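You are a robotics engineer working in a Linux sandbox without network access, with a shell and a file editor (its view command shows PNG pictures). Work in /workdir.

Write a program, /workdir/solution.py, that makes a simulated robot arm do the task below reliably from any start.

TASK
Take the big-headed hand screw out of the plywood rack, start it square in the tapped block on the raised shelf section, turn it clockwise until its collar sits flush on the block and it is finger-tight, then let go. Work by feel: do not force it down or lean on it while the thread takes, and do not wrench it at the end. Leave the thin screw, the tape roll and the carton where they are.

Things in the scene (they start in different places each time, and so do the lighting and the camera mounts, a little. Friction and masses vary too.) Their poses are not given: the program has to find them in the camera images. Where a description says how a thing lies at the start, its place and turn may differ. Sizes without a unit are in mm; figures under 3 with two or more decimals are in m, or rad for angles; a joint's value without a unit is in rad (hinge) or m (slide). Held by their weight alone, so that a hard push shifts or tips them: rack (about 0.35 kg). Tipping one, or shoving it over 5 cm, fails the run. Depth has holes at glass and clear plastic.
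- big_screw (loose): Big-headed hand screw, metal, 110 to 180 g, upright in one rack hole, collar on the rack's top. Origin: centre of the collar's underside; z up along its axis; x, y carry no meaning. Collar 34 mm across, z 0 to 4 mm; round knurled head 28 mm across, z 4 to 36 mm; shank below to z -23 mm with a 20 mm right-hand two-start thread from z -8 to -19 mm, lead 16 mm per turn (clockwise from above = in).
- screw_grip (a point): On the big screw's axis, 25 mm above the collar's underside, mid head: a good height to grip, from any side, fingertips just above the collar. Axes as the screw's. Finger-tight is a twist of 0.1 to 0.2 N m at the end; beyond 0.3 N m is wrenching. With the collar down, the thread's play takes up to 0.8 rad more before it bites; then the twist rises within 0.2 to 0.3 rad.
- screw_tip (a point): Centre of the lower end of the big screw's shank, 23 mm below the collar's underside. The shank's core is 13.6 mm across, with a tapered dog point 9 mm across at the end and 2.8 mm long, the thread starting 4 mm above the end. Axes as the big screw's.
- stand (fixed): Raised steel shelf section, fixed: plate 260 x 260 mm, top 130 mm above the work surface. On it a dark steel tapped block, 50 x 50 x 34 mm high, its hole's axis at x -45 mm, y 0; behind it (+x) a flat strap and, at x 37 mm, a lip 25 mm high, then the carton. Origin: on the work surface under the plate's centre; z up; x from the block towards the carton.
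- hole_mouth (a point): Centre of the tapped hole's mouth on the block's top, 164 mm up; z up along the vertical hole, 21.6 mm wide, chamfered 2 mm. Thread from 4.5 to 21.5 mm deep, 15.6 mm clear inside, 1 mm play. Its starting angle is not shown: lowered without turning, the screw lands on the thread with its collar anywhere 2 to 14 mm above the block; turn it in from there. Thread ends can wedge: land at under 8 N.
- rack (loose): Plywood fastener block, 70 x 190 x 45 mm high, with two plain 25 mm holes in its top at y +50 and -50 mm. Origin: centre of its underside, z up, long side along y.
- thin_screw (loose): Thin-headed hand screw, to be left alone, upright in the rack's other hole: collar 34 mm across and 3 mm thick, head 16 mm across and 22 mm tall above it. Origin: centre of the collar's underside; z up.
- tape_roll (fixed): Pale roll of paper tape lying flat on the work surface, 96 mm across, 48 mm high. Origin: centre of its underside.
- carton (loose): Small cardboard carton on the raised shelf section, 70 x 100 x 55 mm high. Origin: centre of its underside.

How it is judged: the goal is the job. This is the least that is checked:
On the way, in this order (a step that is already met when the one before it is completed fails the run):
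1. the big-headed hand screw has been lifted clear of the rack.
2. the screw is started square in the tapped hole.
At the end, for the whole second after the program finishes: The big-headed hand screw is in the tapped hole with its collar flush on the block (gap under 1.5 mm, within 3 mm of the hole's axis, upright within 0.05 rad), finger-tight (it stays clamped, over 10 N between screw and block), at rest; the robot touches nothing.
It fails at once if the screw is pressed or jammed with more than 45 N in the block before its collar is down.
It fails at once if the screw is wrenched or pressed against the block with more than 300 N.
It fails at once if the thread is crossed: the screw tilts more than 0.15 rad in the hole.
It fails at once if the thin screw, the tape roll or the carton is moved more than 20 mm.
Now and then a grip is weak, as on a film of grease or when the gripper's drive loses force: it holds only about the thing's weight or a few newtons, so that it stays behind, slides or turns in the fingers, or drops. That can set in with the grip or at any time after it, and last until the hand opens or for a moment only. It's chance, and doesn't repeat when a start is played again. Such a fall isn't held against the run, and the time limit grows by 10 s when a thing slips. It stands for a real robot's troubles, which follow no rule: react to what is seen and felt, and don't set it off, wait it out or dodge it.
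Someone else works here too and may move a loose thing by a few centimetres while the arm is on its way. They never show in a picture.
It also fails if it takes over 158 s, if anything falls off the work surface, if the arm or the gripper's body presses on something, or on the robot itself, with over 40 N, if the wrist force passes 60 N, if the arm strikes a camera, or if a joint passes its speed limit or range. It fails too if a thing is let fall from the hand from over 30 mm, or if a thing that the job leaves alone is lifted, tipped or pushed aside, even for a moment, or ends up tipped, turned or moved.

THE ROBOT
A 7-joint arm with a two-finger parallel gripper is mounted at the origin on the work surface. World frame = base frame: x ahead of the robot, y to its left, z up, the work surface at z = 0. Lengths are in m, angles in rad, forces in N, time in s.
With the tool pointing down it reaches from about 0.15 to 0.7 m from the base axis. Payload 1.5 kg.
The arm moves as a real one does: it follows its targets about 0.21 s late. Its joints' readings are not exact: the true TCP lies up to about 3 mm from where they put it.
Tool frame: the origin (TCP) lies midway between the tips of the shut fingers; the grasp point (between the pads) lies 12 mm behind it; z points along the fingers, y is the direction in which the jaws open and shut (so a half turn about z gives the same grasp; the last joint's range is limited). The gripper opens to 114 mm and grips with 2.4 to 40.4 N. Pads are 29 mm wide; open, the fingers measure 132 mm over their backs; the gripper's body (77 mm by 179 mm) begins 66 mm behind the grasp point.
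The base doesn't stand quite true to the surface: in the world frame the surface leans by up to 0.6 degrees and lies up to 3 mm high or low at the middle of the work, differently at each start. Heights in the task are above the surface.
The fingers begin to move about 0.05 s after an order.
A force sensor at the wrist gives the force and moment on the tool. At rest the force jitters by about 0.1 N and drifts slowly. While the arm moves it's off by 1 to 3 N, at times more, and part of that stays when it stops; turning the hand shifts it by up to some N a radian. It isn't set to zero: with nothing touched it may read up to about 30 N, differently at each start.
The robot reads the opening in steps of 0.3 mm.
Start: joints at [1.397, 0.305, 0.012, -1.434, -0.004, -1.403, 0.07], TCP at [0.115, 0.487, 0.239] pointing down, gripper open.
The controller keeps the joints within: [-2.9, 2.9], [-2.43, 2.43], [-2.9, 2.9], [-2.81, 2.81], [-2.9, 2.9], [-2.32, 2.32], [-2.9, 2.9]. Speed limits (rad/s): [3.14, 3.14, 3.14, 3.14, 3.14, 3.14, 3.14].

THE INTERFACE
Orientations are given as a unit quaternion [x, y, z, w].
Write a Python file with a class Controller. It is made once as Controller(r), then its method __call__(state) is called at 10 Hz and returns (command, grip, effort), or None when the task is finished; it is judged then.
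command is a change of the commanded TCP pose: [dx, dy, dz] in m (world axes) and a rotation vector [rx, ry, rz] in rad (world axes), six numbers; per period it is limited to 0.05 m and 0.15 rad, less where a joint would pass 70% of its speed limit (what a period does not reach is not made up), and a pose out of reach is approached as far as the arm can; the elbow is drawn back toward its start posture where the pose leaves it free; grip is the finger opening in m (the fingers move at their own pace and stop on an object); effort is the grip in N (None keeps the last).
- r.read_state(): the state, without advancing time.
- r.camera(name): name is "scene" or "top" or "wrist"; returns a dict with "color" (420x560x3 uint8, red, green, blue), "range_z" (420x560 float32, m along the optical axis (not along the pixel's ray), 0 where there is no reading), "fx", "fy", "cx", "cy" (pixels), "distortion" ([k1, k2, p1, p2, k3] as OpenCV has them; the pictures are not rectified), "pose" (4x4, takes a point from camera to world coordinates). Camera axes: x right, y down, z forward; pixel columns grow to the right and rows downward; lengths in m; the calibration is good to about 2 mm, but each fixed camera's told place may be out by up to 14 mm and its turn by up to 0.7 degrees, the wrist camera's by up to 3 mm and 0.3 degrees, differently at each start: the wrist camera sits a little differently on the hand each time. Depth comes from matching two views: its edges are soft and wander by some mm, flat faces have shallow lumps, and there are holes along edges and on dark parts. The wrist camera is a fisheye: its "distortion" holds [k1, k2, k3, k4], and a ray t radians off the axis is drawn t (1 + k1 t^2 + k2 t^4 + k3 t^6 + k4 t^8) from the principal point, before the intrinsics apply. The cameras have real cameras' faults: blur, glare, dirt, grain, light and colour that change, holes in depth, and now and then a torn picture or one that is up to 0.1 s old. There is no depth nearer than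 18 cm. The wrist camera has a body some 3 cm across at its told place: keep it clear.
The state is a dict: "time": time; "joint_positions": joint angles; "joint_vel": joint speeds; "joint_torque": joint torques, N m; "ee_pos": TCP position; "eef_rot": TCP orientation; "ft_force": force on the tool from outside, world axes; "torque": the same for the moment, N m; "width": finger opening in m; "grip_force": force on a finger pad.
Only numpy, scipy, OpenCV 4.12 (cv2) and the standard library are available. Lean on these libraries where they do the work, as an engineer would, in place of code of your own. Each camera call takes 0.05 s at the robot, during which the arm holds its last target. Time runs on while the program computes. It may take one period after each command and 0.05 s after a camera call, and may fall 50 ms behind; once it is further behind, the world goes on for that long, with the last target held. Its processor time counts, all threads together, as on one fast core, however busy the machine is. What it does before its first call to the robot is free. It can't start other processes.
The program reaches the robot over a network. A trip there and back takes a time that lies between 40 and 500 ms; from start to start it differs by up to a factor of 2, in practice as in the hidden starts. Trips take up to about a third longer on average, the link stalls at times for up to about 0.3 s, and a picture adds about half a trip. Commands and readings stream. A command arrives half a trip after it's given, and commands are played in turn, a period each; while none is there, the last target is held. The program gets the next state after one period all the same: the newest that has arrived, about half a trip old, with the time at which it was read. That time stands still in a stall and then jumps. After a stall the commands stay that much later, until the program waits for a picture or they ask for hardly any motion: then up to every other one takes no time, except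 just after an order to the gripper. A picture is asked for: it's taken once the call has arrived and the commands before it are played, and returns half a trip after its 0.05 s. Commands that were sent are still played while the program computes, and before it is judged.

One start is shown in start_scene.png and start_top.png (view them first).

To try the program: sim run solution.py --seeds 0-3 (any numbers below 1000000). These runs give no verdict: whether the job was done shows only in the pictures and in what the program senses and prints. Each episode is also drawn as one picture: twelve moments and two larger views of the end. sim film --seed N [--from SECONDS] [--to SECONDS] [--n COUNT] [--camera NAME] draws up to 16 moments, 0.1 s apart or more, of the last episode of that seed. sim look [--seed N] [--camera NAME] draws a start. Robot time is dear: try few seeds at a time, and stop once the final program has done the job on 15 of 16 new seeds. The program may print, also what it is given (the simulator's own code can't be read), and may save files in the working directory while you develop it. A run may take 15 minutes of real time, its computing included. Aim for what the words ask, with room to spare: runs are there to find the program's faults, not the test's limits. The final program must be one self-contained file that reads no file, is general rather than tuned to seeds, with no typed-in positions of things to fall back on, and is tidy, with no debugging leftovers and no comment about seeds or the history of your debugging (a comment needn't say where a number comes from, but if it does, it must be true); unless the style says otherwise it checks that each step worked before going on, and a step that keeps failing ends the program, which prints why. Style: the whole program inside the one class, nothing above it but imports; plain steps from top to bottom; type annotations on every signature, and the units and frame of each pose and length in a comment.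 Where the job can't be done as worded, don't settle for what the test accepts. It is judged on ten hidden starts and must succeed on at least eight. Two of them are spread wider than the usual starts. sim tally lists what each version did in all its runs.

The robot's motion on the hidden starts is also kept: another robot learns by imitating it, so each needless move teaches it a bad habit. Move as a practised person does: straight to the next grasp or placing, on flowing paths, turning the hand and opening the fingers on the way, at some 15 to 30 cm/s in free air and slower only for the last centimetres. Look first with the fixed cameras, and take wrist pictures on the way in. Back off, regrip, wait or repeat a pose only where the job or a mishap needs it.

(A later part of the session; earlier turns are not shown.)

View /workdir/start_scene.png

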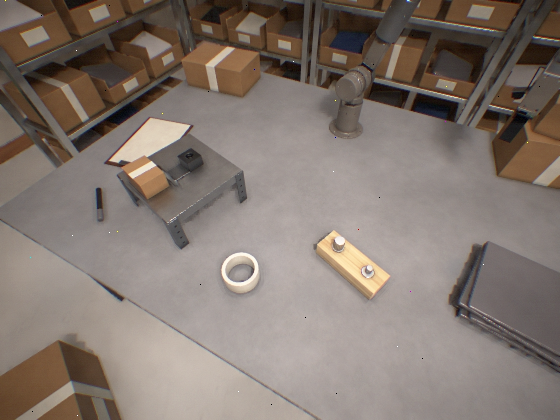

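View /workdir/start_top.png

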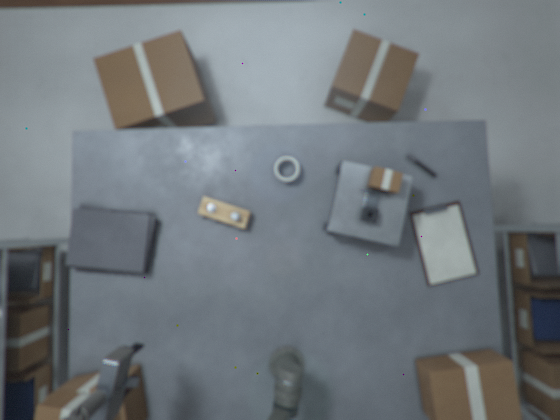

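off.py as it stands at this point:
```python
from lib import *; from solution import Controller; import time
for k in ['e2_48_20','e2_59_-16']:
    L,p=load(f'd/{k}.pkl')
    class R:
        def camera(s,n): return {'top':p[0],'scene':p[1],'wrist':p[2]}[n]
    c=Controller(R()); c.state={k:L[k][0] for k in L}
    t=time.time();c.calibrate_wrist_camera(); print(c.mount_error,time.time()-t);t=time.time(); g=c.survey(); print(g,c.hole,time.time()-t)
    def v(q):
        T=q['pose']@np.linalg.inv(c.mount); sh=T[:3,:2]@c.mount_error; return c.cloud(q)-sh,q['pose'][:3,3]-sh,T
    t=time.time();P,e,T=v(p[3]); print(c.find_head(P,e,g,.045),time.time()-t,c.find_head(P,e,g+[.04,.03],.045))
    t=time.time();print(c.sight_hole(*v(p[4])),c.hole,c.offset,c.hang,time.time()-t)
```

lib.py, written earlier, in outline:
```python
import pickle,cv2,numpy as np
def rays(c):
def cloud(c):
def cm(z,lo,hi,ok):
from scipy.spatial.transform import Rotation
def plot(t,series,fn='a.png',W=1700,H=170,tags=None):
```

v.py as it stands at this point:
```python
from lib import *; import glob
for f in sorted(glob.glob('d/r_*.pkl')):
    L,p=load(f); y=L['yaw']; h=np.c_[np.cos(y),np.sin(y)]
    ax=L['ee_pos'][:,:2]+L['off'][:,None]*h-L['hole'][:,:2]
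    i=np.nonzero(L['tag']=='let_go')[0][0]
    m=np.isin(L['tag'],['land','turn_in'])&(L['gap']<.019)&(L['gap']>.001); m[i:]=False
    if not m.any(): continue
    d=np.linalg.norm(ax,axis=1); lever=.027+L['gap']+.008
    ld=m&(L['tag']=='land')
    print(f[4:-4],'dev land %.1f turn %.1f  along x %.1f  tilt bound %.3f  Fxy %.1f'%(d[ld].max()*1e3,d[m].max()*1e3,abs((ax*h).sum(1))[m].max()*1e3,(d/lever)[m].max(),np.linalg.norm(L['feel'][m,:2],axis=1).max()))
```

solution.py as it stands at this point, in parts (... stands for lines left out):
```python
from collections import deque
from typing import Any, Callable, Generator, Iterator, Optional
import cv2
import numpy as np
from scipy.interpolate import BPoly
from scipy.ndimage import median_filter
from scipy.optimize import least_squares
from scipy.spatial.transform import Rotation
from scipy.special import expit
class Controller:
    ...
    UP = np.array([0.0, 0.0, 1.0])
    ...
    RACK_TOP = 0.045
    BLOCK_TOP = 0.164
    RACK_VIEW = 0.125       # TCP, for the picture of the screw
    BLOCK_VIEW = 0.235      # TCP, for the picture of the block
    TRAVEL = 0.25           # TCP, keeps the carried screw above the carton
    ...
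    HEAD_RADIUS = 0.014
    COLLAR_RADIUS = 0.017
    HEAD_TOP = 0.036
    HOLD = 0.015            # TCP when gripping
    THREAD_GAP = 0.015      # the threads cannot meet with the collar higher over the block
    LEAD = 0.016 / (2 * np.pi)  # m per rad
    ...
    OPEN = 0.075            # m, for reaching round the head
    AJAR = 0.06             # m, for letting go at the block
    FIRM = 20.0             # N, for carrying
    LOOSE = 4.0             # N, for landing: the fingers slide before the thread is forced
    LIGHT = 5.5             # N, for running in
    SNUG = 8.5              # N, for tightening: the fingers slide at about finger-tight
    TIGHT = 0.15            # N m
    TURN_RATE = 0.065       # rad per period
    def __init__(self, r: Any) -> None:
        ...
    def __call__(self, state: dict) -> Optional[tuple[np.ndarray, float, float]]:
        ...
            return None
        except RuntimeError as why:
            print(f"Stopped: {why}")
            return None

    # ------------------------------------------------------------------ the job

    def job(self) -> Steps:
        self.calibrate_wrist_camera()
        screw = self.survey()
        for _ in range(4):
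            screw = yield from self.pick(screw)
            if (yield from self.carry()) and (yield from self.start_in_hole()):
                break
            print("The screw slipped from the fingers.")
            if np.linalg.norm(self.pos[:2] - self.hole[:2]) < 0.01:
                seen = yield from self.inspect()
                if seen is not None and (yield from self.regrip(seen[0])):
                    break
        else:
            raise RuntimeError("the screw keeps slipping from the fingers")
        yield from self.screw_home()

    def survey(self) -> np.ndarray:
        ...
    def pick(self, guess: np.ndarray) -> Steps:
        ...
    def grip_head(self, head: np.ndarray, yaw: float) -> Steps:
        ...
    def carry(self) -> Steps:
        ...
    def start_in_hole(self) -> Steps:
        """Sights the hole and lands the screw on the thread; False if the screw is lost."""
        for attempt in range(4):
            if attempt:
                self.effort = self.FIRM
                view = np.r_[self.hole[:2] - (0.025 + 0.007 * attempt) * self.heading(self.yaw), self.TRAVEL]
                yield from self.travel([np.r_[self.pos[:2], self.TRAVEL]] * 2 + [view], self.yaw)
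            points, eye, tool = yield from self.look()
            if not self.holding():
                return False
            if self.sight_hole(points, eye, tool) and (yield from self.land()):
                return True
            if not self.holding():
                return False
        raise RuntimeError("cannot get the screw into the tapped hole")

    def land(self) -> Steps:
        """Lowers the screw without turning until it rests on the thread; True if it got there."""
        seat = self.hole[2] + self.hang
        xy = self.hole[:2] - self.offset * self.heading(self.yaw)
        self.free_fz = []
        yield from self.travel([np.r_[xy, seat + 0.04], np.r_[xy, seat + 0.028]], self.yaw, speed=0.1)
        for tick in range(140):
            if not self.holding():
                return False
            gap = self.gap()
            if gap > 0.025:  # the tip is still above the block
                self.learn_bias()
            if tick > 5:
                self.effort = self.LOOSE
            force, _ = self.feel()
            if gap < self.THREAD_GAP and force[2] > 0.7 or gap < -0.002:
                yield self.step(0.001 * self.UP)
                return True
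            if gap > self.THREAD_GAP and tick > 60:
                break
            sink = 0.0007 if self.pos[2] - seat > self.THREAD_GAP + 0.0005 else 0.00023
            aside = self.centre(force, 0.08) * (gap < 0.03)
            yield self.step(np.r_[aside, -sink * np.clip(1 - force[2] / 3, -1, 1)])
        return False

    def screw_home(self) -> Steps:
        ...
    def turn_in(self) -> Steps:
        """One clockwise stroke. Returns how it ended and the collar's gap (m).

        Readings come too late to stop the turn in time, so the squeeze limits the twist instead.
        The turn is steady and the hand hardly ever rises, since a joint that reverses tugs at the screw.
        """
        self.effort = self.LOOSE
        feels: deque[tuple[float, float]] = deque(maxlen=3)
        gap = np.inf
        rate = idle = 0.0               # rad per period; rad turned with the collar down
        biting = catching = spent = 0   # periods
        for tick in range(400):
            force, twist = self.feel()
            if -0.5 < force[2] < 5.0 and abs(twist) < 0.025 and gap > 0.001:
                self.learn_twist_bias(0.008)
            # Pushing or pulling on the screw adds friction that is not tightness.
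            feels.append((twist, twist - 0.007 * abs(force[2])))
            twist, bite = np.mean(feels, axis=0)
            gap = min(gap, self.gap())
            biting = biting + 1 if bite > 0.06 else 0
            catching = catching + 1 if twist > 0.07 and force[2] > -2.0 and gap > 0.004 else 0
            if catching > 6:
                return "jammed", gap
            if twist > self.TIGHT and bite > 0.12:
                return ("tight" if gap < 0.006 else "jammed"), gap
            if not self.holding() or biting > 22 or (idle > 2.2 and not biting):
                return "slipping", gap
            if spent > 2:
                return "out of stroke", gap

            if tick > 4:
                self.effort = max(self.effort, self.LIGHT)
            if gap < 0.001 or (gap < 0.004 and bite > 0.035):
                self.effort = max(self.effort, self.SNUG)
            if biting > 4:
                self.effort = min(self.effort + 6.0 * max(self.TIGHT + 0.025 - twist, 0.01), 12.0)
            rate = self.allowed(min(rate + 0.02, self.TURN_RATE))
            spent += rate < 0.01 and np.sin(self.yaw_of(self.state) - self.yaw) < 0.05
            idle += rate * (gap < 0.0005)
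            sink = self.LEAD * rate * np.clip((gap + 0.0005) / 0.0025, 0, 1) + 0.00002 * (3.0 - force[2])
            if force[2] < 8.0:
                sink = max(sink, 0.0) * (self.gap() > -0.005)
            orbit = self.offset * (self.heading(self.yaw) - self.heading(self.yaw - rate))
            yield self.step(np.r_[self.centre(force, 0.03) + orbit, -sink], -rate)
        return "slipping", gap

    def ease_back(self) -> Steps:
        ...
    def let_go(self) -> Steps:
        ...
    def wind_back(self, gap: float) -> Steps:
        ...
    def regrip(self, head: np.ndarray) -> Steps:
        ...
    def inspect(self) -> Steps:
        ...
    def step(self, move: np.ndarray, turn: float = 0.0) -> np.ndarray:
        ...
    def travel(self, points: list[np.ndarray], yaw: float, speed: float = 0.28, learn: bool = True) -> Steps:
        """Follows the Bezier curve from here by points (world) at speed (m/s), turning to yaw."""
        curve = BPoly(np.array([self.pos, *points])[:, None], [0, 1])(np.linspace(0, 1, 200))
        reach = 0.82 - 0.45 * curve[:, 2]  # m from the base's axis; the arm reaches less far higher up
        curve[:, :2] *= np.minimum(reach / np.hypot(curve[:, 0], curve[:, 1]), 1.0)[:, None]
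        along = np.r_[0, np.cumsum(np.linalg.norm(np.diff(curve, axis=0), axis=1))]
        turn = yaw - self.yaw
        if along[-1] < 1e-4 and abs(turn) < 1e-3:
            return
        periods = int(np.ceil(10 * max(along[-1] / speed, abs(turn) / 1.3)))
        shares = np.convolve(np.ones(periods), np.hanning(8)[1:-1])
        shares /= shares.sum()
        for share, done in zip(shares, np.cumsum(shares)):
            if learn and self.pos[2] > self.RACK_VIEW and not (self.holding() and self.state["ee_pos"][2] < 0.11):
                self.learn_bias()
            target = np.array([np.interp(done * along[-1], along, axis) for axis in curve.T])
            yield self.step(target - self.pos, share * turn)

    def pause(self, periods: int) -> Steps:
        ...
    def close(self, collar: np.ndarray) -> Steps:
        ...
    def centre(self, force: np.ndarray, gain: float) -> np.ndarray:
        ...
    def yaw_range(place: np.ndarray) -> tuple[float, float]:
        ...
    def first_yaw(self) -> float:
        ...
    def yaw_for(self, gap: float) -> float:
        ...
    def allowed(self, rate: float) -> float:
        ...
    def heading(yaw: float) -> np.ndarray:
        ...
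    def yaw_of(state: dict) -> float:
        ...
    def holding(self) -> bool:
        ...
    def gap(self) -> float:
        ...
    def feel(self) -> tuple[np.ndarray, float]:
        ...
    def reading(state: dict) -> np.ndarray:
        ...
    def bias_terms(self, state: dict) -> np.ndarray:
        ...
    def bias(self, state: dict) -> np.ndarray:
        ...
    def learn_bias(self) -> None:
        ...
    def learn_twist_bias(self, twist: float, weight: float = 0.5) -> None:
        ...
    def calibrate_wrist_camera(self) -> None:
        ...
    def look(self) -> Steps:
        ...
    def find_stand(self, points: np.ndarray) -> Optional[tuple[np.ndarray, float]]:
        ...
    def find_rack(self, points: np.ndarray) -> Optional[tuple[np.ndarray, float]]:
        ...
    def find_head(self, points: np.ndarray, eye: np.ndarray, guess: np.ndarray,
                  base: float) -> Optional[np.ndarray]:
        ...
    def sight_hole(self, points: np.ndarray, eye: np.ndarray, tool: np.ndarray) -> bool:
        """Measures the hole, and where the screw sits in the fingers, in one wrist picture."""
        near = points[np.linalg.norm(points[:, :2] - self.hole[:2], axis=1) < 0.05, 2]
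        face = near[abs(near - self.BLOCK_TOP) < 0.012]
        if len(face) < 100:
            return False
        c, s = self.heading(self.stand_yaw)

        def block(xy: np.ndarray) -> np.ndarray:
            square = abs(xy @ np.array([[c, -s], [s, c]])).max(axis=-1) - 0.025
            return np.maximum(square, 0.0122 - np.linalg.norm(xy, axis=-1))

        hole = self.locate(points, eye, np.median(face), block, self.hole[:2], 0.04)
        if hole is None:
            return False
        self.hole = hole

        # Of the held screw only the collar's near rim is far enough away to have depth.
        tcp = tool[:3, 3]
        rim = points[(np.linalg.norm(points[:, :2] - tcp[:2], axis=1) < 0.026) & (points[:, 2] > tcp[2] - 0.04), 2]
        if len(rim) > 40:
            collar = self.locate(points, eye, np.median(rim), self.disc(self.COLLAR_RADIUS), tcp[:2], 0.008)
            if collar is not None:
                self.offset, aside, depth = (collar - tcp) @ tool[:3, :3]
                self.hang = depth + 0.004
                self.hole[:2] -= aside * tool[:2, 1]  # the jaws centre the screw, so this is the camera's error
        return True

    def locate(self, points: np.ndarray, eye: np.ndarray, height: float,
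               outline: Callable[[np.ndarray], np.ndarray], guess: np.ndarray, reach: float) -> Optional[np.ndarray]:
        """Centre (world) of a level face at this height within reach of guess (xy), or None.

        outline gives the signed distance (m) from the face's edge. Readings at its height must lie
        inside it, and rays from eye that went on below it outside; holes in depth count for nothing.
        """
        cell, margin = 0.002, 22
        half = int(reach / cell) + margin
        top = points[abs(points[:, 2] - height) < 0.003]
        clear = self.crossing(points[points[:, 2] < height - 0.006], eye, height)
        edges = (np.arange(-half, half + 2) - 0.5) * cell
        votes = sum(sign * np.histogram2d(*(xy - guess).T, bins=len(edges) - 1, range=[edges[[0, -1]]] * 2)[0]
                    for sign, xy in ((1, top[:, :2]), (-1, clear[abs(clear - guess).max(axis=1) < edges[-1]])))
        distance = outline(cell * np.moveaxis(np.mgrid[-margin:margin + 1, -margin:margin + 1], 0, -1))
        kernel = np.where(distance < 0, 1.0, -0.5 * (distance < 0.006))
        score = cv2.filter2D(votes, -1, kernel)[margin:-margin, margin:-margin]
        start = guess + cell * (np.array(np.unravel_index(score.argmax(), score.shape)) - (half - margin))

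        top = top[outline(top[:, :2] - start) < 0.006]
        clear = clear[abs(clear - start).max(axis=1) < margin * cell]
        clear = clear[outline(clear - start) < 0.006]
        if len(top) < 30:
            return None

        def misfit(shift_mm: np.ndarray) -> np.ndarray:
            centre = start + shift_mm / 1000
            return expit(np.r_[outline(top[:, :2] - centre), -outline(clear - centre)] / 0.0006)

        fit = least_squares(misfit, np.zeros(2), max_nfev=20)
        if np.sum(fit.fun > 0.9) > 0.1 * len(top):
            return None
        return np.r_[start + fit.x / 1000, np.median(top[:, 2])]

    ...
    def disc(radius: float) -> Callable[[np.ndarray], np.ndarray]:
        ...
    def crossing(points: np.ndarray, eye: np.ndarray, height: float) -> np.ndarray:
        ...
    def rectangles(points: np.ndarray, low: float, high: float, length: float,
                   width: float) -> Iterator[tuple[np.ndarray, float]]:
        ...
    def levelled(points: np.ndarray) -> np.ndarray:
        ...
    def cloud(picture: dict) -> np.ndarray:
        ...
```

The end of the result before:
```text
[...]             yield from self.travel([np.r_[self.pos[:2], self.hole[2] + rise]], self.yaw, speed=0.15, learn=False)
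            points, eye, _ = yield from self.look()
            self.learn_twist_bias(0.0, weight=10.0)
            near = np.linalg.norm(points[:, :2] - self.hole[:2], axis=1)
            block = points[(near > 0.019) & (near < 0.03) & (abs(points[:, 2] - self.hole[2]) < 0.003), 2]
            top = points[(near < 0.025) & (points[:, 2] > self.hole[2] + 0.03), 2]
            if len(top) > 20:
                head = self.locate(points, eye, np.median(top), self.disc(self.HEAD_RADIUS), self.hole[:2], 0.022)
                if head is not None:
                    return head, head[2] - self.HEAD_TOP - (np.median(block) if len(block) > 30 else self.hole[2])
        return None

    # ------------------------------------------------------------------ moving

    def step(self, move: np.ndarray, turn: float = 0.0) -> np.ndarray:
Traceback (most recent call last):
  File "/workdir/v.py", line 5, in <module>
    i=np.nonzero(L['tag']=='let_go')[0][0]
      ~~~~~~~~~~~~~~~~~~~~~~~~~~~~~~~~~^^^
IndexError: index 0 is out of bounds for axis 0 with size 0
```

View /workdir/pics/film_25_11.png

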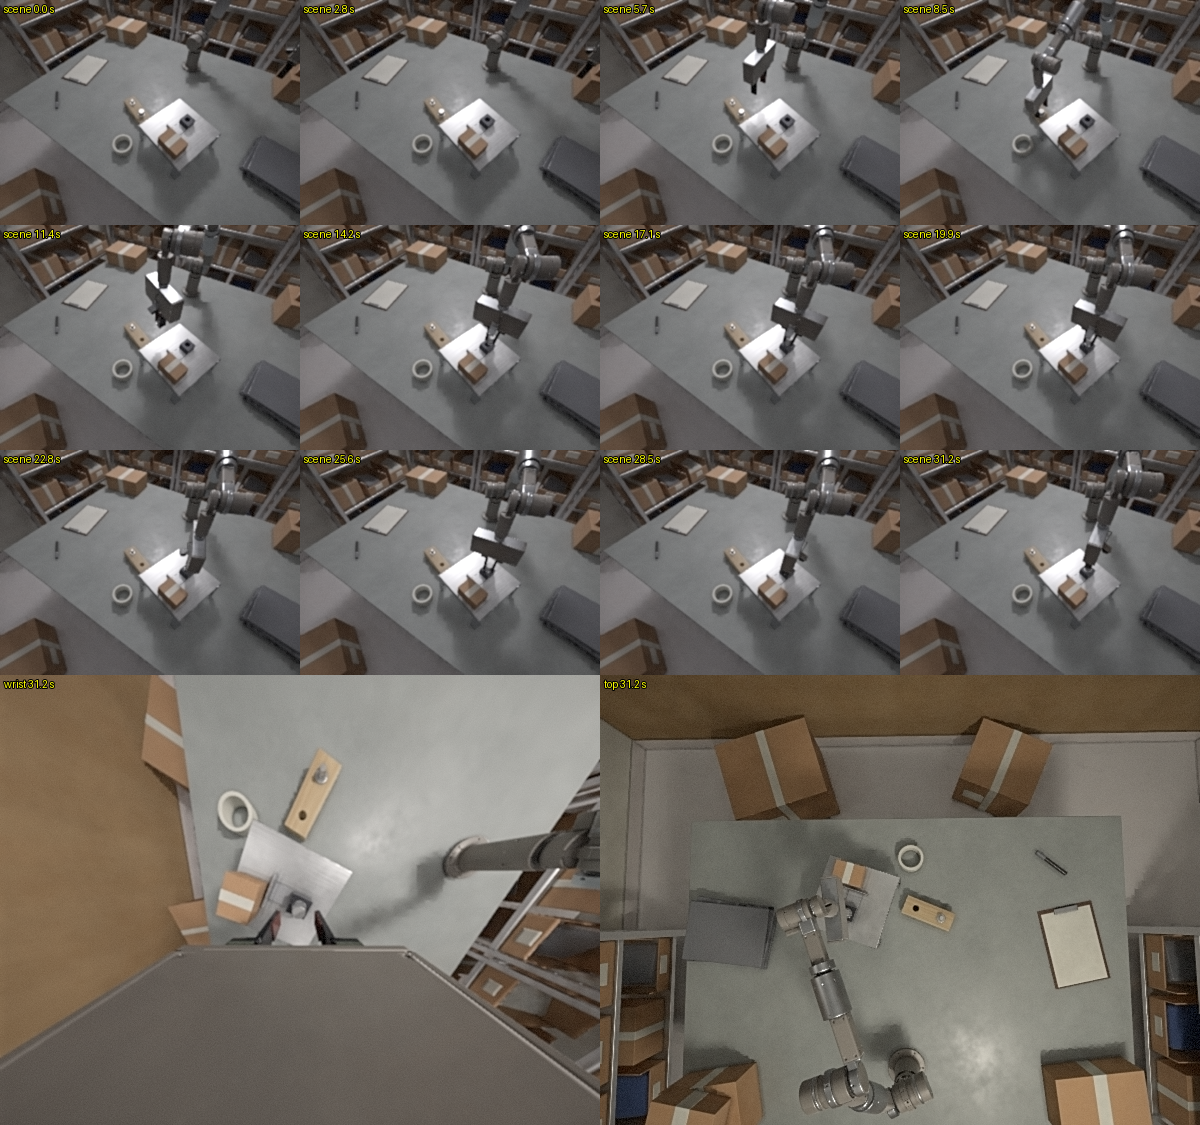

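```bash
cd /workdir; python3 - <<'E'
exec(open('ed.py').read())
rep("""if learn and self.pos[2] > self.RACK_VIEW and not (self.holding() and self.state["ee_pos"][2] < 0.11):""","""if learn and self.state["ee_pos"][2] > 0.11:  # clear of the rack""")
rep("""yield from self.travel([np.r_[self.pos[:2], self.TRAVEL]] * 2 + [view], self.yaw)""","""yield from self.travel([np.r_[self.pos[:2], self.TRAVEL]] * 2 + [view], self.yaw, learn=False)""")
rep('''        """Follows the Bezier curve from here by points (world) at speed (m/s), turning to yaw."""''','''        """Follows the Bezier curve from here by points (world) at speed (m/s), turning to yaw.

        With learn set the way is taken to be free, and the readings on it give the force sensor's bias.
        """''')
rep("if gap < self.THREAD_GAP and force[2] > 0.7 or gap < -0.002:\n                yield self.step(0.001 * self.UP)","if (gap < self.THREAD_GAP and force[2] > 0.7) or gap < -0.002:\n                yield self.step(0.001 * self.UP)  # takes back what the arm lags behind")
rep("    def job(self) -> Steps:\n","    def job(self) -> Steps:\n        \"\"\"Look, fetch the screw, start it in the hole, turn it home.\"\"\"\n")
rep('''            if tick > 4:
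                self.effort = max''','''            # Squeeze: light while the thread runs, snug at the seat, more only if the twist stays short.
            if tick > 4:
                self.effort = max''')
rep('''            rate = self.allowed(min(''','''
            # Motion: turn about the screw's axis and sink with its lead, resting on it with about 3 N.
            rate = self.allowed(min(''')
rep("        # Of the held screw only","        # Of the held screw only")
rep("""        tcp = tool[:3, 3]
""","""        tcp = tool[:3, 3]  # world
""")
rep("self.hang = depth + 0.004","self.hang = depth + 0.004  # the collar is 4 mm thick")
rep("""        seat = self.hole[2] + self.hang
""","""        seat = self.hole[2] + self.hang  # TCP height with the collar down, world
""")
rep("""        cell, margin = 0.002, 22
""","""        cell, margin = 0.002, 22  # m, cells
""")
save()
E
sed -i "s/    i=np.nonzero(L\['tag'\]=='let_go')/    if 'let_go' not in L['tag']: continue\n&/" v.py
cat >> v.py <<'E'
    c=(L['tag']=='carry')&(L['ee_pos'][:,2]<.1); z=L['ft_force'][:,2]; hold=np.median(z[(L['tag']=='land')][:10])
    print('      lift Fz rel. to carrying',(z[c]-hold).round(1))
E
python3 v.py; awk 'length>120' solution.py; python3 off.py
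```

```text
5141_-104 dev land 0.9 turn 0.9  along x 0.6  tilt bound 0.018  Fxy 2.1
      lift Fz rel. to carrying [ 2.1  2.9  4.4  6.   6.8  6.6  3.5 -0.5 -1.4 -0.7]
5270_68 dev land 1.1 turn 1.1  along x 0.9  tilt bound 0.026  Fxy 1.6
      lift Fz rel. to carrying [ 2.7  5.6  5.6  4.5  3.6  2.7  2.2  1.6 -0.5 -0.7 -1.8 -0.8 -0.5]
5355_14 dev land 0.9 turn 2.8  along x 2.8  tilt bound 0.066  Fxy 2.2
      lift Fz rel. to carrying [ 2.4  3.4  5.   6.1  5.6  5.1  4.7  2.8 -0.3 -1.8 -1.6 -1.4]
5365_245 dev land 0.2 turn 3.1  along x 2.9  tilt bound 0.081  Fxy 1.2
      lift Fz rel. to carrying [ 1.9  2.7  3.6  4.8  6.1  7.   7.   5.3 -2.5 -1.2 -0.4]
5396_118 dev land 0.3 turn 2.6  along x 2.1  tilt bound 0.067  Fxy 1.8
      lift Fz rel. to carrying [ 2.8  4.2  2.5  2.9  2.8  2.2  1.2  0.7  0.6  0.7 -1.9 -0.3  0.2]
5414_176 dev land 0.8 turn 2.4  along x 2.1  tilt bound 0.055  Fxy 1.6
      lift Fz rel. to carrying [ 2.6  4.   4.4  3.1  1.8 -0.  -0.4 -0.6 -1.7 -1.7]
5430_66 dev land 0.4 turn 1.6  along x 0.9  tilt bound 0.038  Fxy 1.9
      lift Fz rel. to carrying [ 3.3  4.1  5.8  7.1  7.1  6.8  4.4 -0.7 -1.6 -0.3 -0.7]
5535_192 dev land 3.8 turn 3.8  along x 3.3  tilt bound 0.070  Fxy 1.3
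      lift Fz rel. to carrying [ 2.3  2.4  3.3  4.1  4.9  6.9  8.1  8.6  5.1 -0.6 -2.  -1.  -1.4]
5656_166 dev land 1.6 turn 2.1  along x 2.1  tilt bound 0.046  Fxy 3.6
      lift Fz rel. to carrying [ 3.5  3.9  2.6  1.4  0.5 -0.3  0.1  0.1 -0.  -0.2]
5711_73 dev land 1.3 turn 1.3  along x 0.8  tilt bound 0.026  Fxy 1.5
      lift Fz rel. to carrying [ 2.5  3.   4.1  4.8  6.3  7.5  8.7  9.4  6.5 -0.5 -1.8 -0.9 -1. ]
5721_-35 dev land 0.3 turn 1.5  along x 1.5  tilt bound 0.041  Fxy 2.4
      lift Fz rel. to carrying [ 2.5  4.   5.6  6.4  8.   9.7  9.5  9.6  9.4  5.5 -1.9 -0.3  0.6]
5756_-85 dev land 0.6 turn 1.4  along x 1.3  tilt bound 0.034  Fxy 1.9
      lift Fz rel. to carrying [ 0.4 -0.  -0.1 -0.4 -0.3 -0.2 -0.4 -0.3 -0.5 -1.3 -1.7 -0.4]
[-0.0017 -0.0028] 0.009252309799194336
[0.4792 0.2037] [ 0.4751 -0.3026  0.164 ] 0.08914971351623535
[0.4852 0.1959 0.0791] 0.02465534210205078 [0.4852 0.1959 0.0791]
True [ 0.4796 -0.3117  0.1624] 0.0 0.015 0.021410465240478516
[-0.0022  0.0001] 0.0070073604583740234
[ 0.5927 -0.1571] [0.5796 0.2487 0.164 ] 0.08821988105773926
[ 0.5921 -0.1625  0.0769] 0.020232200622558594 [ 0.5921 -0.1625  0.0769]
True [0.5794 0.2434 0.1625] 0.0026074243381141943 0.01188059243003771 0.033666133880615234
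```

```bash
cd /workdir; sim run solution.py --seeds 100-107 | grep -v printed
```

```text
seed 100: ran (28.39 s)
  peaks (forces smoothed over 0.04 s; joint_speed as a share of its limit): {'wrist_N': 4.45, 'joint_speed': 0.4}
    Done: collar gap 0.0 mm, final twist 0.176 N m.
seed 101: ran (25.77 s)
  peaks (forces smoothed over 0.04 s; joint_speed as a share of its limit): {'wrist_N': 6.1, 'joint_speed': 0.41}
    Done: collar gap 0.0 mm, final twist 0.165 N m.
seed 102: ran (30.28 s)
  peaks (forces smoothed over 0.04 s; joint_speed as a share of its limit): {'wrist_N': 6.41, 'joint_speed': 0.36}
    Done: collar gap 0.0 mm, final twist 0.171 N m.
seed 103: ran (30.17 s)
  peaks (forces smoothed over 0.04 s; joint_speed as a share of its limit): {'wrist_N': 6.13, 'joint_speed': 0.39}
    Done: collar gap 0.2 mm, final twist 0.171 N m.
seed 104: ran (32.52 s)
  peaks (forces smoothed over 0.04 s; joint_speed as a share of its limit): {'wrist_N': 10.01, 'joint_speed': 0.27}
    Done: collar gap 0.1 mm, final twist 0.161 N m.
seed 105: ran (30.7 s)
  peaks (forces smoothed over 0.04 s; joint_speed as a share of its limit): {'wrist_N': 5.47, 'joint_speed': 0.28}
    Done: collar gap -0.0 mm, final twist 0.182 N m.
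seed 106: ran (29.16 s)
  peaks (forces smoothed over 0.04 s; joint_speed as a share of its limit): {'wrist_N': 5.47, 'joint_speed': 0.35}
    Done: collar gap 0.1 mm, final twist 0.152 N m.
seed 107: ran (28.62 s)
  peaks (forces smoothed over 0.04 s; joint_speed as a share of its limit): {'wrist_N': 3.4, 'joint_speed': 0.39}
    Done: collar gap 0.0 mm, final twist 0.193 N m.
seed 100 drawn, picture: /workdir/pics/film_39_100.png
seed 101 drawn, picture: /workdir/pics/film_39_101.png
seed 102 drawn, picture: /workdir/pics/film_39_102.png
seed 103 drawn, picture: /workdir/pics/film_39_103.png
seed 104 drawn, picture: /workdir/pics/film_39_104.png
seed 105 drawn, picture: /workdir/pics/film_39_105.png
seed 106 drawn, picture: /workdir/pics/film_39_106.png
seed 107 drawn, picture: /workdir/pics/film_39_107.png
8 run
```

```bash
cd /workdir; sim run solution.py --seeds 108-115 | grep -v -e printed -e drawn; python3 - <<'E'
import cv2,glob,numpy as np,os
t=[]
for s in range(100,116):
    f=max(glob.glob(f'pics/film_*_{s}.png'),key=os.path.getmtime); im=cv2.imread(f)
    a=im[675:,600:][130:330,130:450]; a=cv2.resize(a,None,fx=1.4,fy=1.4); cv2.putText(a,str(s),(5,20),0,.6,(0,255,255),2); t.append(a)
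cv2.imwrite('a.png',np.vstack([np.hstack(t[i:i+4]) for i in range(0,16,4)]))
E
```

View /workdir/a.png

```text
seed 108: ran (40.88 s)
  peaks (forces smoothed over 0.04 s; joint_speed as a share of its limit): {'wrist_N': 11.21, 'joint_speed': 0.37}
    The thread catches; easing it back.
    Done: collar gap 0.1 mm, final twist 0.187 N m.
seed 109: ran (27.73 s)
  peaks (forces smoothed over 0.04 s; joint_speed as a share of its limit): {'wrist_N': 6.23, 'joint_speed': 0.37}
    Done: collar gap -0.1 mm, final twist 0.153 N m.
seed 110: ran (29.11 s)
  peaks (forces smoothed over 0.04 s; joint_speed as a share of its limit): {'wrist_N': 6.2, 'joint_speed': 0.46}
    Done: collar gap 0.4 mm, final twist 0.225 N m.
seed 111: ran (29.81 s)
  peaks (forces smoothed over 0.04 s; joint_speed as a share of its limit): {'wrist_N': 5.97, 'joint_speed': 0.39}
    Done: collar gap 0.1 mm, final twist 0.184 N m.
seed 112: ran (30.43 s)
  peaks (forces smoothed over 0.04 s; joint_speed as a share of its limit): {'wrist_N': 4.67, 'joint_speed': 0.39}
    Done: collar gap -0.0 mm, final twist 0.178 N m.
seed 113: ran (36.54 s)
  peaks (forces smoothed over 0.04 s; joint_speed as a share of its limit): {'wrist_N': 4.07, 'joint_speed': 0.38}
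    The screw slipped from the fingers.
    Done: collar gap 0.2 mm, final twist 0.158 N m.
seed 114: ran (36.52 s)
  peaks (forces smoothed over 0.04 s; joint_speed as a share of its limit): {'wrist_N': 10.95, 'joint_speed': 0.38}
    Done: collar gap 0.1 mm, final twist 0.165 N m.
seed 115: ran (31.37 s)
  peaks (forces smoothed over 0.04 s; joint_speed as a share of its limit): {'wrist_N': 6.95, 'joint_speed': 0.34}
    Done: collar gap 0.0 mm, final twist 0.166 N m.
8 run
```

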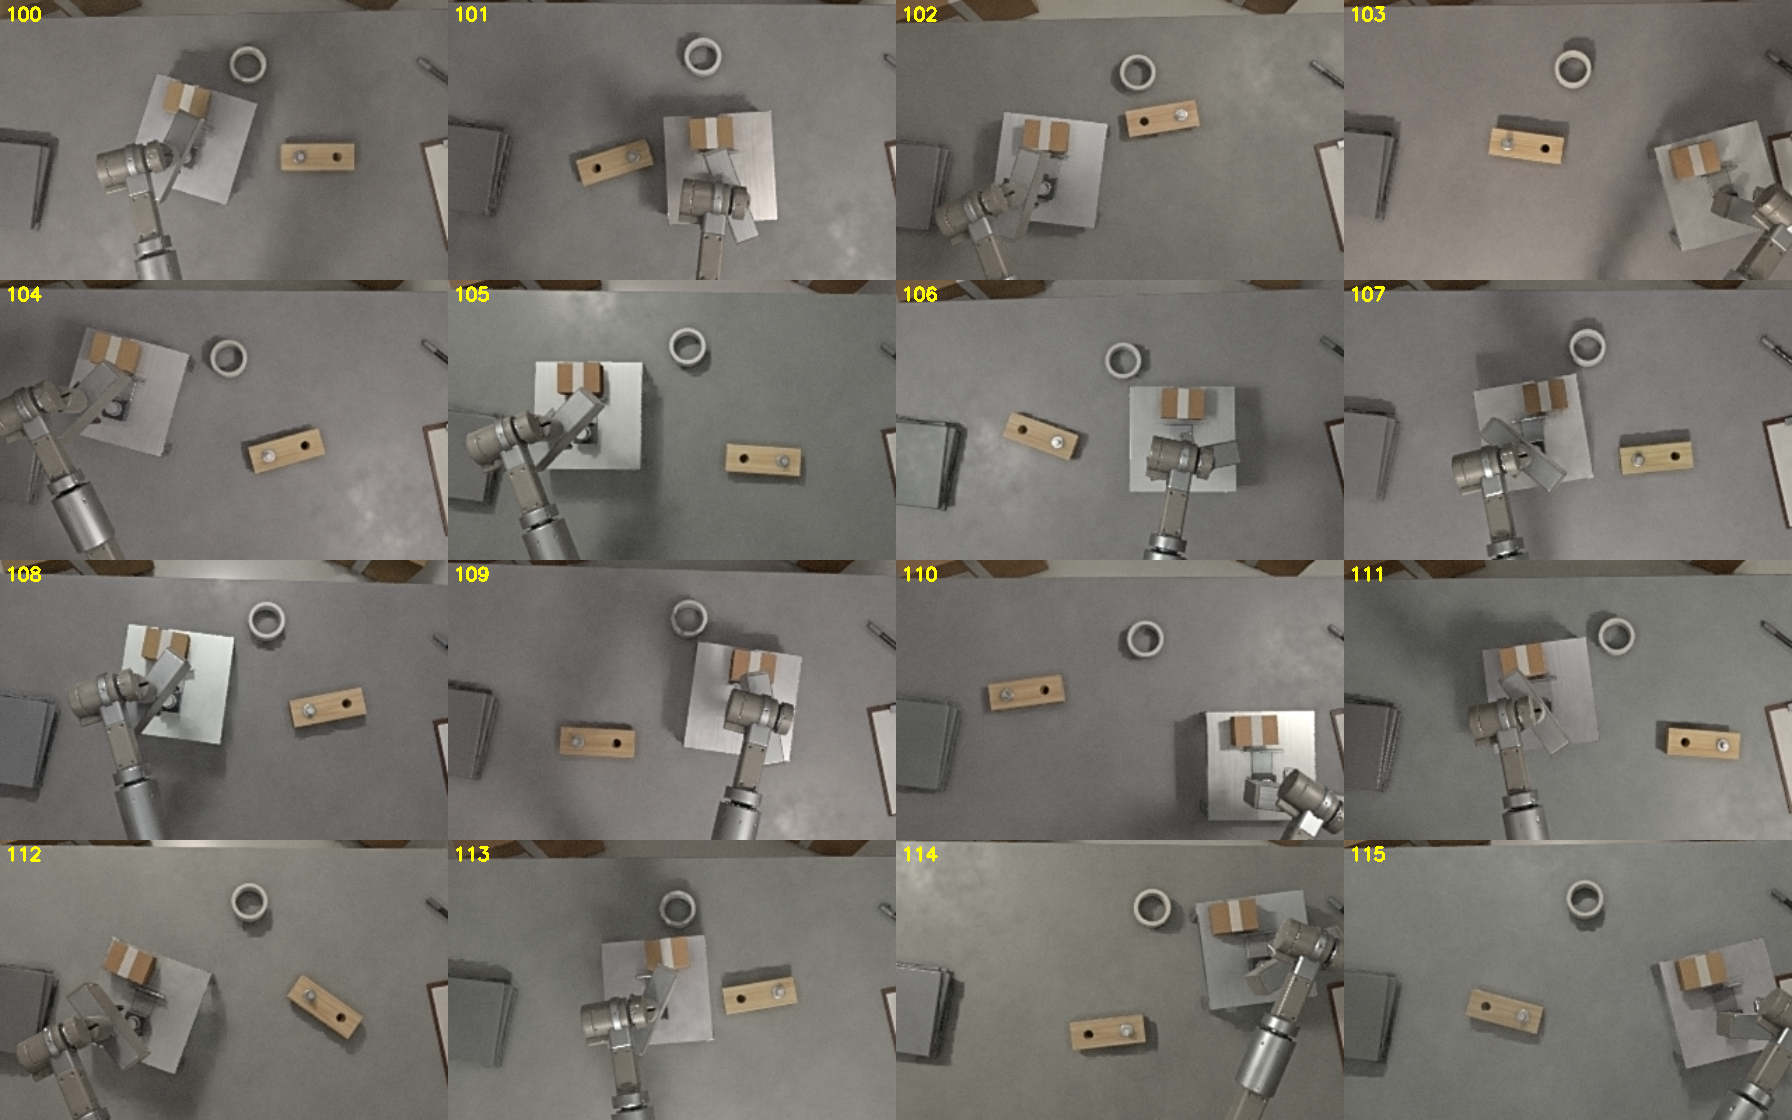

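```bash
cd /workdir; sim film --seed 113 --from 7 --to 16 --n 12 --camera scene; sim film --seed 108 --from 17 --to 29 --n 12 --camera wrist; sim tally | tail -15; rm -rf __pycache__; grep -n -i -e seed -e debug -e 'open(' solution.py
```

```text
picture: /workdir/pics/part_1_113.png
picture: /workdir/pics/part_2_108.png
version 1, cap.py: 4 runs, on seeds 0-3; peak wrist force 0 N, highest fall 0 mm, largest shift of a thing to be left alone 0 mm
version 2, e1.py: 3 runs, on seeds 0-2; peak wrist force 8 N, highest fall 0 mm, largest shift of a thing to be left alone 6 mm
version 3, e2.py: 2 runs, on seeds 1-2; peak wrist force 17 N, highest fall 0 mm, largest shift of a thing to be left alone 0 mm
version 4, dev.py: 4 runs, on seeds 1-4; peak wrist force 16 N, highest fall 0 mm, largest shift of a thing to be left alone 7 mm
version 5, dev.py: 4 runs, on seeds 2-5; peak wrist force 20 N, highest fall 0 mm, largest shift of a thing to be left alone 2 mm
version 6, dev.py: 8 runs, on seeds 6-13; peak wrist force 12 N, highest fall 0 mm, largest shift of a thing to be left alone 4 mm
version 7, dev.py: 4 runs, on seeds 7-9,12; peak wrist force 11 N, highest fall 11 mm, largest shift of a thing to be left alone 2 mm
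version 8, dev.py: 2 runs, on seeds 8,13; peak wrist force 16 N, highest fall 3 mm, largest shift of a thing to be left alone 1 mm
version 9, solution.py as it stands: 16 runs, on seeds 100-115; peak wrist force 11 N, highest fall 0 mm, largest shift of a thing to be left alone 6 mm
```

```bash
cd /workdir; cat > v.py <<'E'
from lib import *; import glob
for f in sorted(glob.glob('d/r_*.pkl')):
    L,p=load(f); i=np.nonzero(L['tag']=='carry')[0][0]; j=i+np.argmax(L['ee_pos'][i:,2]>L['ee_pos'][i,2]+.03)
    goal=L['cp'][i-1]; r=goal[:2]/np.linalg.norm(goal[:2]); B=np.array([r,[-r[1],r[0]]]).T
    print(f[4:-4],'r %.2f'%np.linalg.norm(goal[:2]))
    s=np.r_[i-3,i,i+3,j-5:j+1]
    print('  dz ',((L['ee_pos'][s,2]-goal[2])*1e3).round(0)); d=((L['ee_pos'][s,:2]-goal[:2])@B*1e3).round(1); print('  rad',d[:,0]); print('  tan',d[:,1])
    F=((L['ft_force'][s,:2]-L['ft_force'][i-8:i-3,:2].mean(0))@B).round(1); print('  Frad',F[:,0],'Ftan',F[:,1])
E
python3 v.py
```

View /workdir/pics/part_1_113.png

View /workdir/pics/part_2_108.png

```text
5141_-104 r 0.55
  dz  [-0. -1. -1. -1. -1.  0.  8. 23. 45.]
  rad [ 0.2 -0.  -0.  -0.  -0.  -2.1 -3.7 -3.7 -2.8]
  tan [-1.2 -1.4 -1.4 -1.4 -1.4 -1.1 -1.1 -1.3 -1.4]
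  Frad [ 0.1  0.4 -0.1 -0.1  0.  -0.1  1.   0.2  0.3] Ftan [ 0.1  0.2  0.2  0.2  0.   0.4 -0.1 -0.4  0.4]
5270_68 r 0.60
  dz  [-0. -1. -1. -1. -1.  0.  5. 21. 37.]
  rad [-0.1  0.2  0.2 -0.4 -1.4 -1.5 -3.7 -4.  -3.6]
  tan [-0.1 -0.   0.  -0.  -0.1 -0.1  0.  -0.1  0.2]
  Frad [ 0.1  0.3  0.5  1.   0.4  1.5 -0.   1.2  0.6] Ftan [-0.1  0.4  0.4  0.4 -0.   0.1  0.5  0.9  0. ]
5355_14 r 0.70
  dz  [ 0. -1. -1. -1. -1.  2. 14. 26. 44.]
  rad [ 0.   0.6  0.6  0.6 -1.4 -2.8 -3.2 -2.6 -2. ]
  tan [-0.2  0.1  0.1  0.1  0.1  0.2  0.1 -0.1 -0.2]
  Frad [-0.3 -0.1 -0.   0.4 -0.4  0.6  0.5  0.1 -0.4] Ftan [ 0.1  0.2 -0.  -0.1 -0.1 -0.4 -1.1 -0.3 -0.5]
5358_142 r 0.52
  dz  [ 0. -1. -1. -1. -1.  1.  9. 21. 43.]
  rad [-0.  -0.5 -0.5 -0.5 -0.5 -1.  -3.7 -2.8 -2.3]
  tan [-2.  -1.9 -1.9 -1.9 -1.9 -1.9 -2.2 -2.2 -2.6]
  Frad [-0.1  0.2 -0.2 -0.7  0.   1.1 -0.3  0.3 -0.3] Ftan [-0.  -0.   0.2  0.3  0.1 -0.1  0.5  0.3  0.7]
5365_245 r 0.63
  dz  [-0. -1. -1. -1. -1. -1.  1. 12. 31.]
  rad [-0.   0.  -0.  -0.  -0.  -0.  -3.1 -4.  -2.6]
  tan [-0.1 -0.2 -0.1 -0.2 -0.2 -0.2  0.1  0.   0. ]
  Frad [-0.1 -0.1 -0.4 -0.4 -0.4 -0.2  0.5 -0.3  0.9] Ftan [-0.1  0.   0.1  0.1  0.1  0.  -0.6  0.2 -0.2]
5396_118 r 0.62
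  dz  [-0. -1. -2. -2. -1.  0.  8. 23. 41.]
  rad [-0.   0.  -0.  -0.8 -0.8 -1.5 -2.8 -3.  -2.4]
  tan [-0.5 -0.6 -0.6 -0.3 -0.3 -0.3 -0.4 -0.2 -0.1]
  Frad [ 0.1 -0.2  0.4  0.2  0.4  0.   0.4 -0.9 -0.6] Ftan [ 0.1  0.1 -0.  -0.2 -0.4 -0.1 -0.1 -0.1  0.3]
5414_176 r 0.61
  dz  [ 0. -1. -1. -1. -1.  0. 10. 28. 46.]
  rad [ 0.  -0.1 -0.1 -0.2 -0.8 -1.3 -2.6 -2.6 -2. ]
  tan [-1.1 -1.  -1.  -1.  -0.9 -1.  -1.  -0.8 -0.4]
  Frad [-0.2 -0.2 -0.2  0.7  0.2  0.4 -0.   0.3  0.8] Ftan [-0.1  0.2  0.3  0.1 -0.1 -0.  -0.2 -0.5  0.5]
5430_66 r 0.59
  dz  [-0. -1. -1. -1. -1. -0.  6. 22. 41.]
  rad [-0.1 -0.2 -0.3 -0.3 -0.3 -1.4 -3.3 -3.6 -2.8]
  tan [-0.1 -0.1 -0.1 -0.1 -0.1 -0.1 -0.   0.  -0.1]
  Frad [-0.  -0.4 -0.4 -0.4 -0.4  0.3  0.7 -0.2  0.5] Ftan [-0.2  0.   0.1  0.  -0.3 -0.2 -0.6 -0.2 -0.2]
5535_192 r 0.59
  dz  [ 0. -1. -1. -1. -1. -0.  4. 18. 30.]
  rad [ 0.  -0.3 -0.3 -0.3 -0.3 -0.3 -3.8 -3.3 -2.4]
  tan [-0.3 -0.2 -0.2 -0.2 -0.2 -0.  -0.3 -0.2 -0.1]
  Frad [ 0.4 -0.   0.  -0.6 -0.2  0.3 -0.3  0.4 -0.6] Ftan [-0.   0.2  0.   0.  -0.1  0.2 -0.1  0.6 -0.2]
5656_166 r 0.65
  dz  [ 0. -1. -1. -1.  0.  2.  9. 25. 42.]
  rad [-0.1 -0.5 -0.5 -0.3  0.1 -0.1 -2.  -2.7 -1.4]
  tan [-0.1 -0.3 -0.3  0.2  0.1  0.1  0.1  0.1  0.5]
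  Frad [ 0.1 -0.5 -0.2  0.  -0.3  0.1 -0.2  1.1  0.1] Ftan [ 0.1  0.3 -0.1  0.2  0.2  0.4 -0.4  0.7  0. ]
5711_73 r 0.64
  dz  [ 0. -1. -1. -1. -1.  4. 12. 28. 42.]
  rad [-0.  -0.5 -0.5 -0.5 -0.4 -3.6 -3.5 -2.4 -2.2]
  tan [-0.9 -0.7 -0.7 -0.8 -0.8 -0.9 -1.  -1.2 -1.5]
  Frad [-0.1  0.  -0.1 -0.8 -0.2 -0.4 -0.3  0.3 -0.1] Ftan [-0.   0.1  0.2  0.4 -0.2 -1.   0.2 -0.3  0.3]
5721_-35 r 0.71
  dz  [ 1. -0. -0. -0. -0.  1. 14. 24. 46.]
  rad [ 0.8  0.3  0.3  0.3  0.3 -0.8 -2.2 -1.4 -0.2]
  tan [-0.2 -0.4 -0.4 -0.4 -0.4  0.1  0.7  0.7  1.3]
  Frad [-0.1 -0.6 -1.7 -2.7 -1.4  0.6 -0.3 -0.3 -0.6] Ftan [ 0.1 -0.1  0.3  0.2 -0.2 -1.  -0.1 -0.4  0.3]
5756_-85 r 0.49
  dz  [ 1.  0.  1.  2.  2.  4. 10. 22. 41.]
  rad [ 0.4  0.7 -0.2  0.3  0.5  0.6 -1.3 -2.9 -1.4]
  tan [-0.1 -0.   0.   0.   0.  -0.  -0.1  0.1  0.5]
  Frad [ 0.2  0.3  0.4  0.2  0.3 -0.  -0.  -1.5 -0.1] Ftan [-0.   0.1 -0.2  0.1  0.  -0.3 -0.3 -0.2 -0.6]
```

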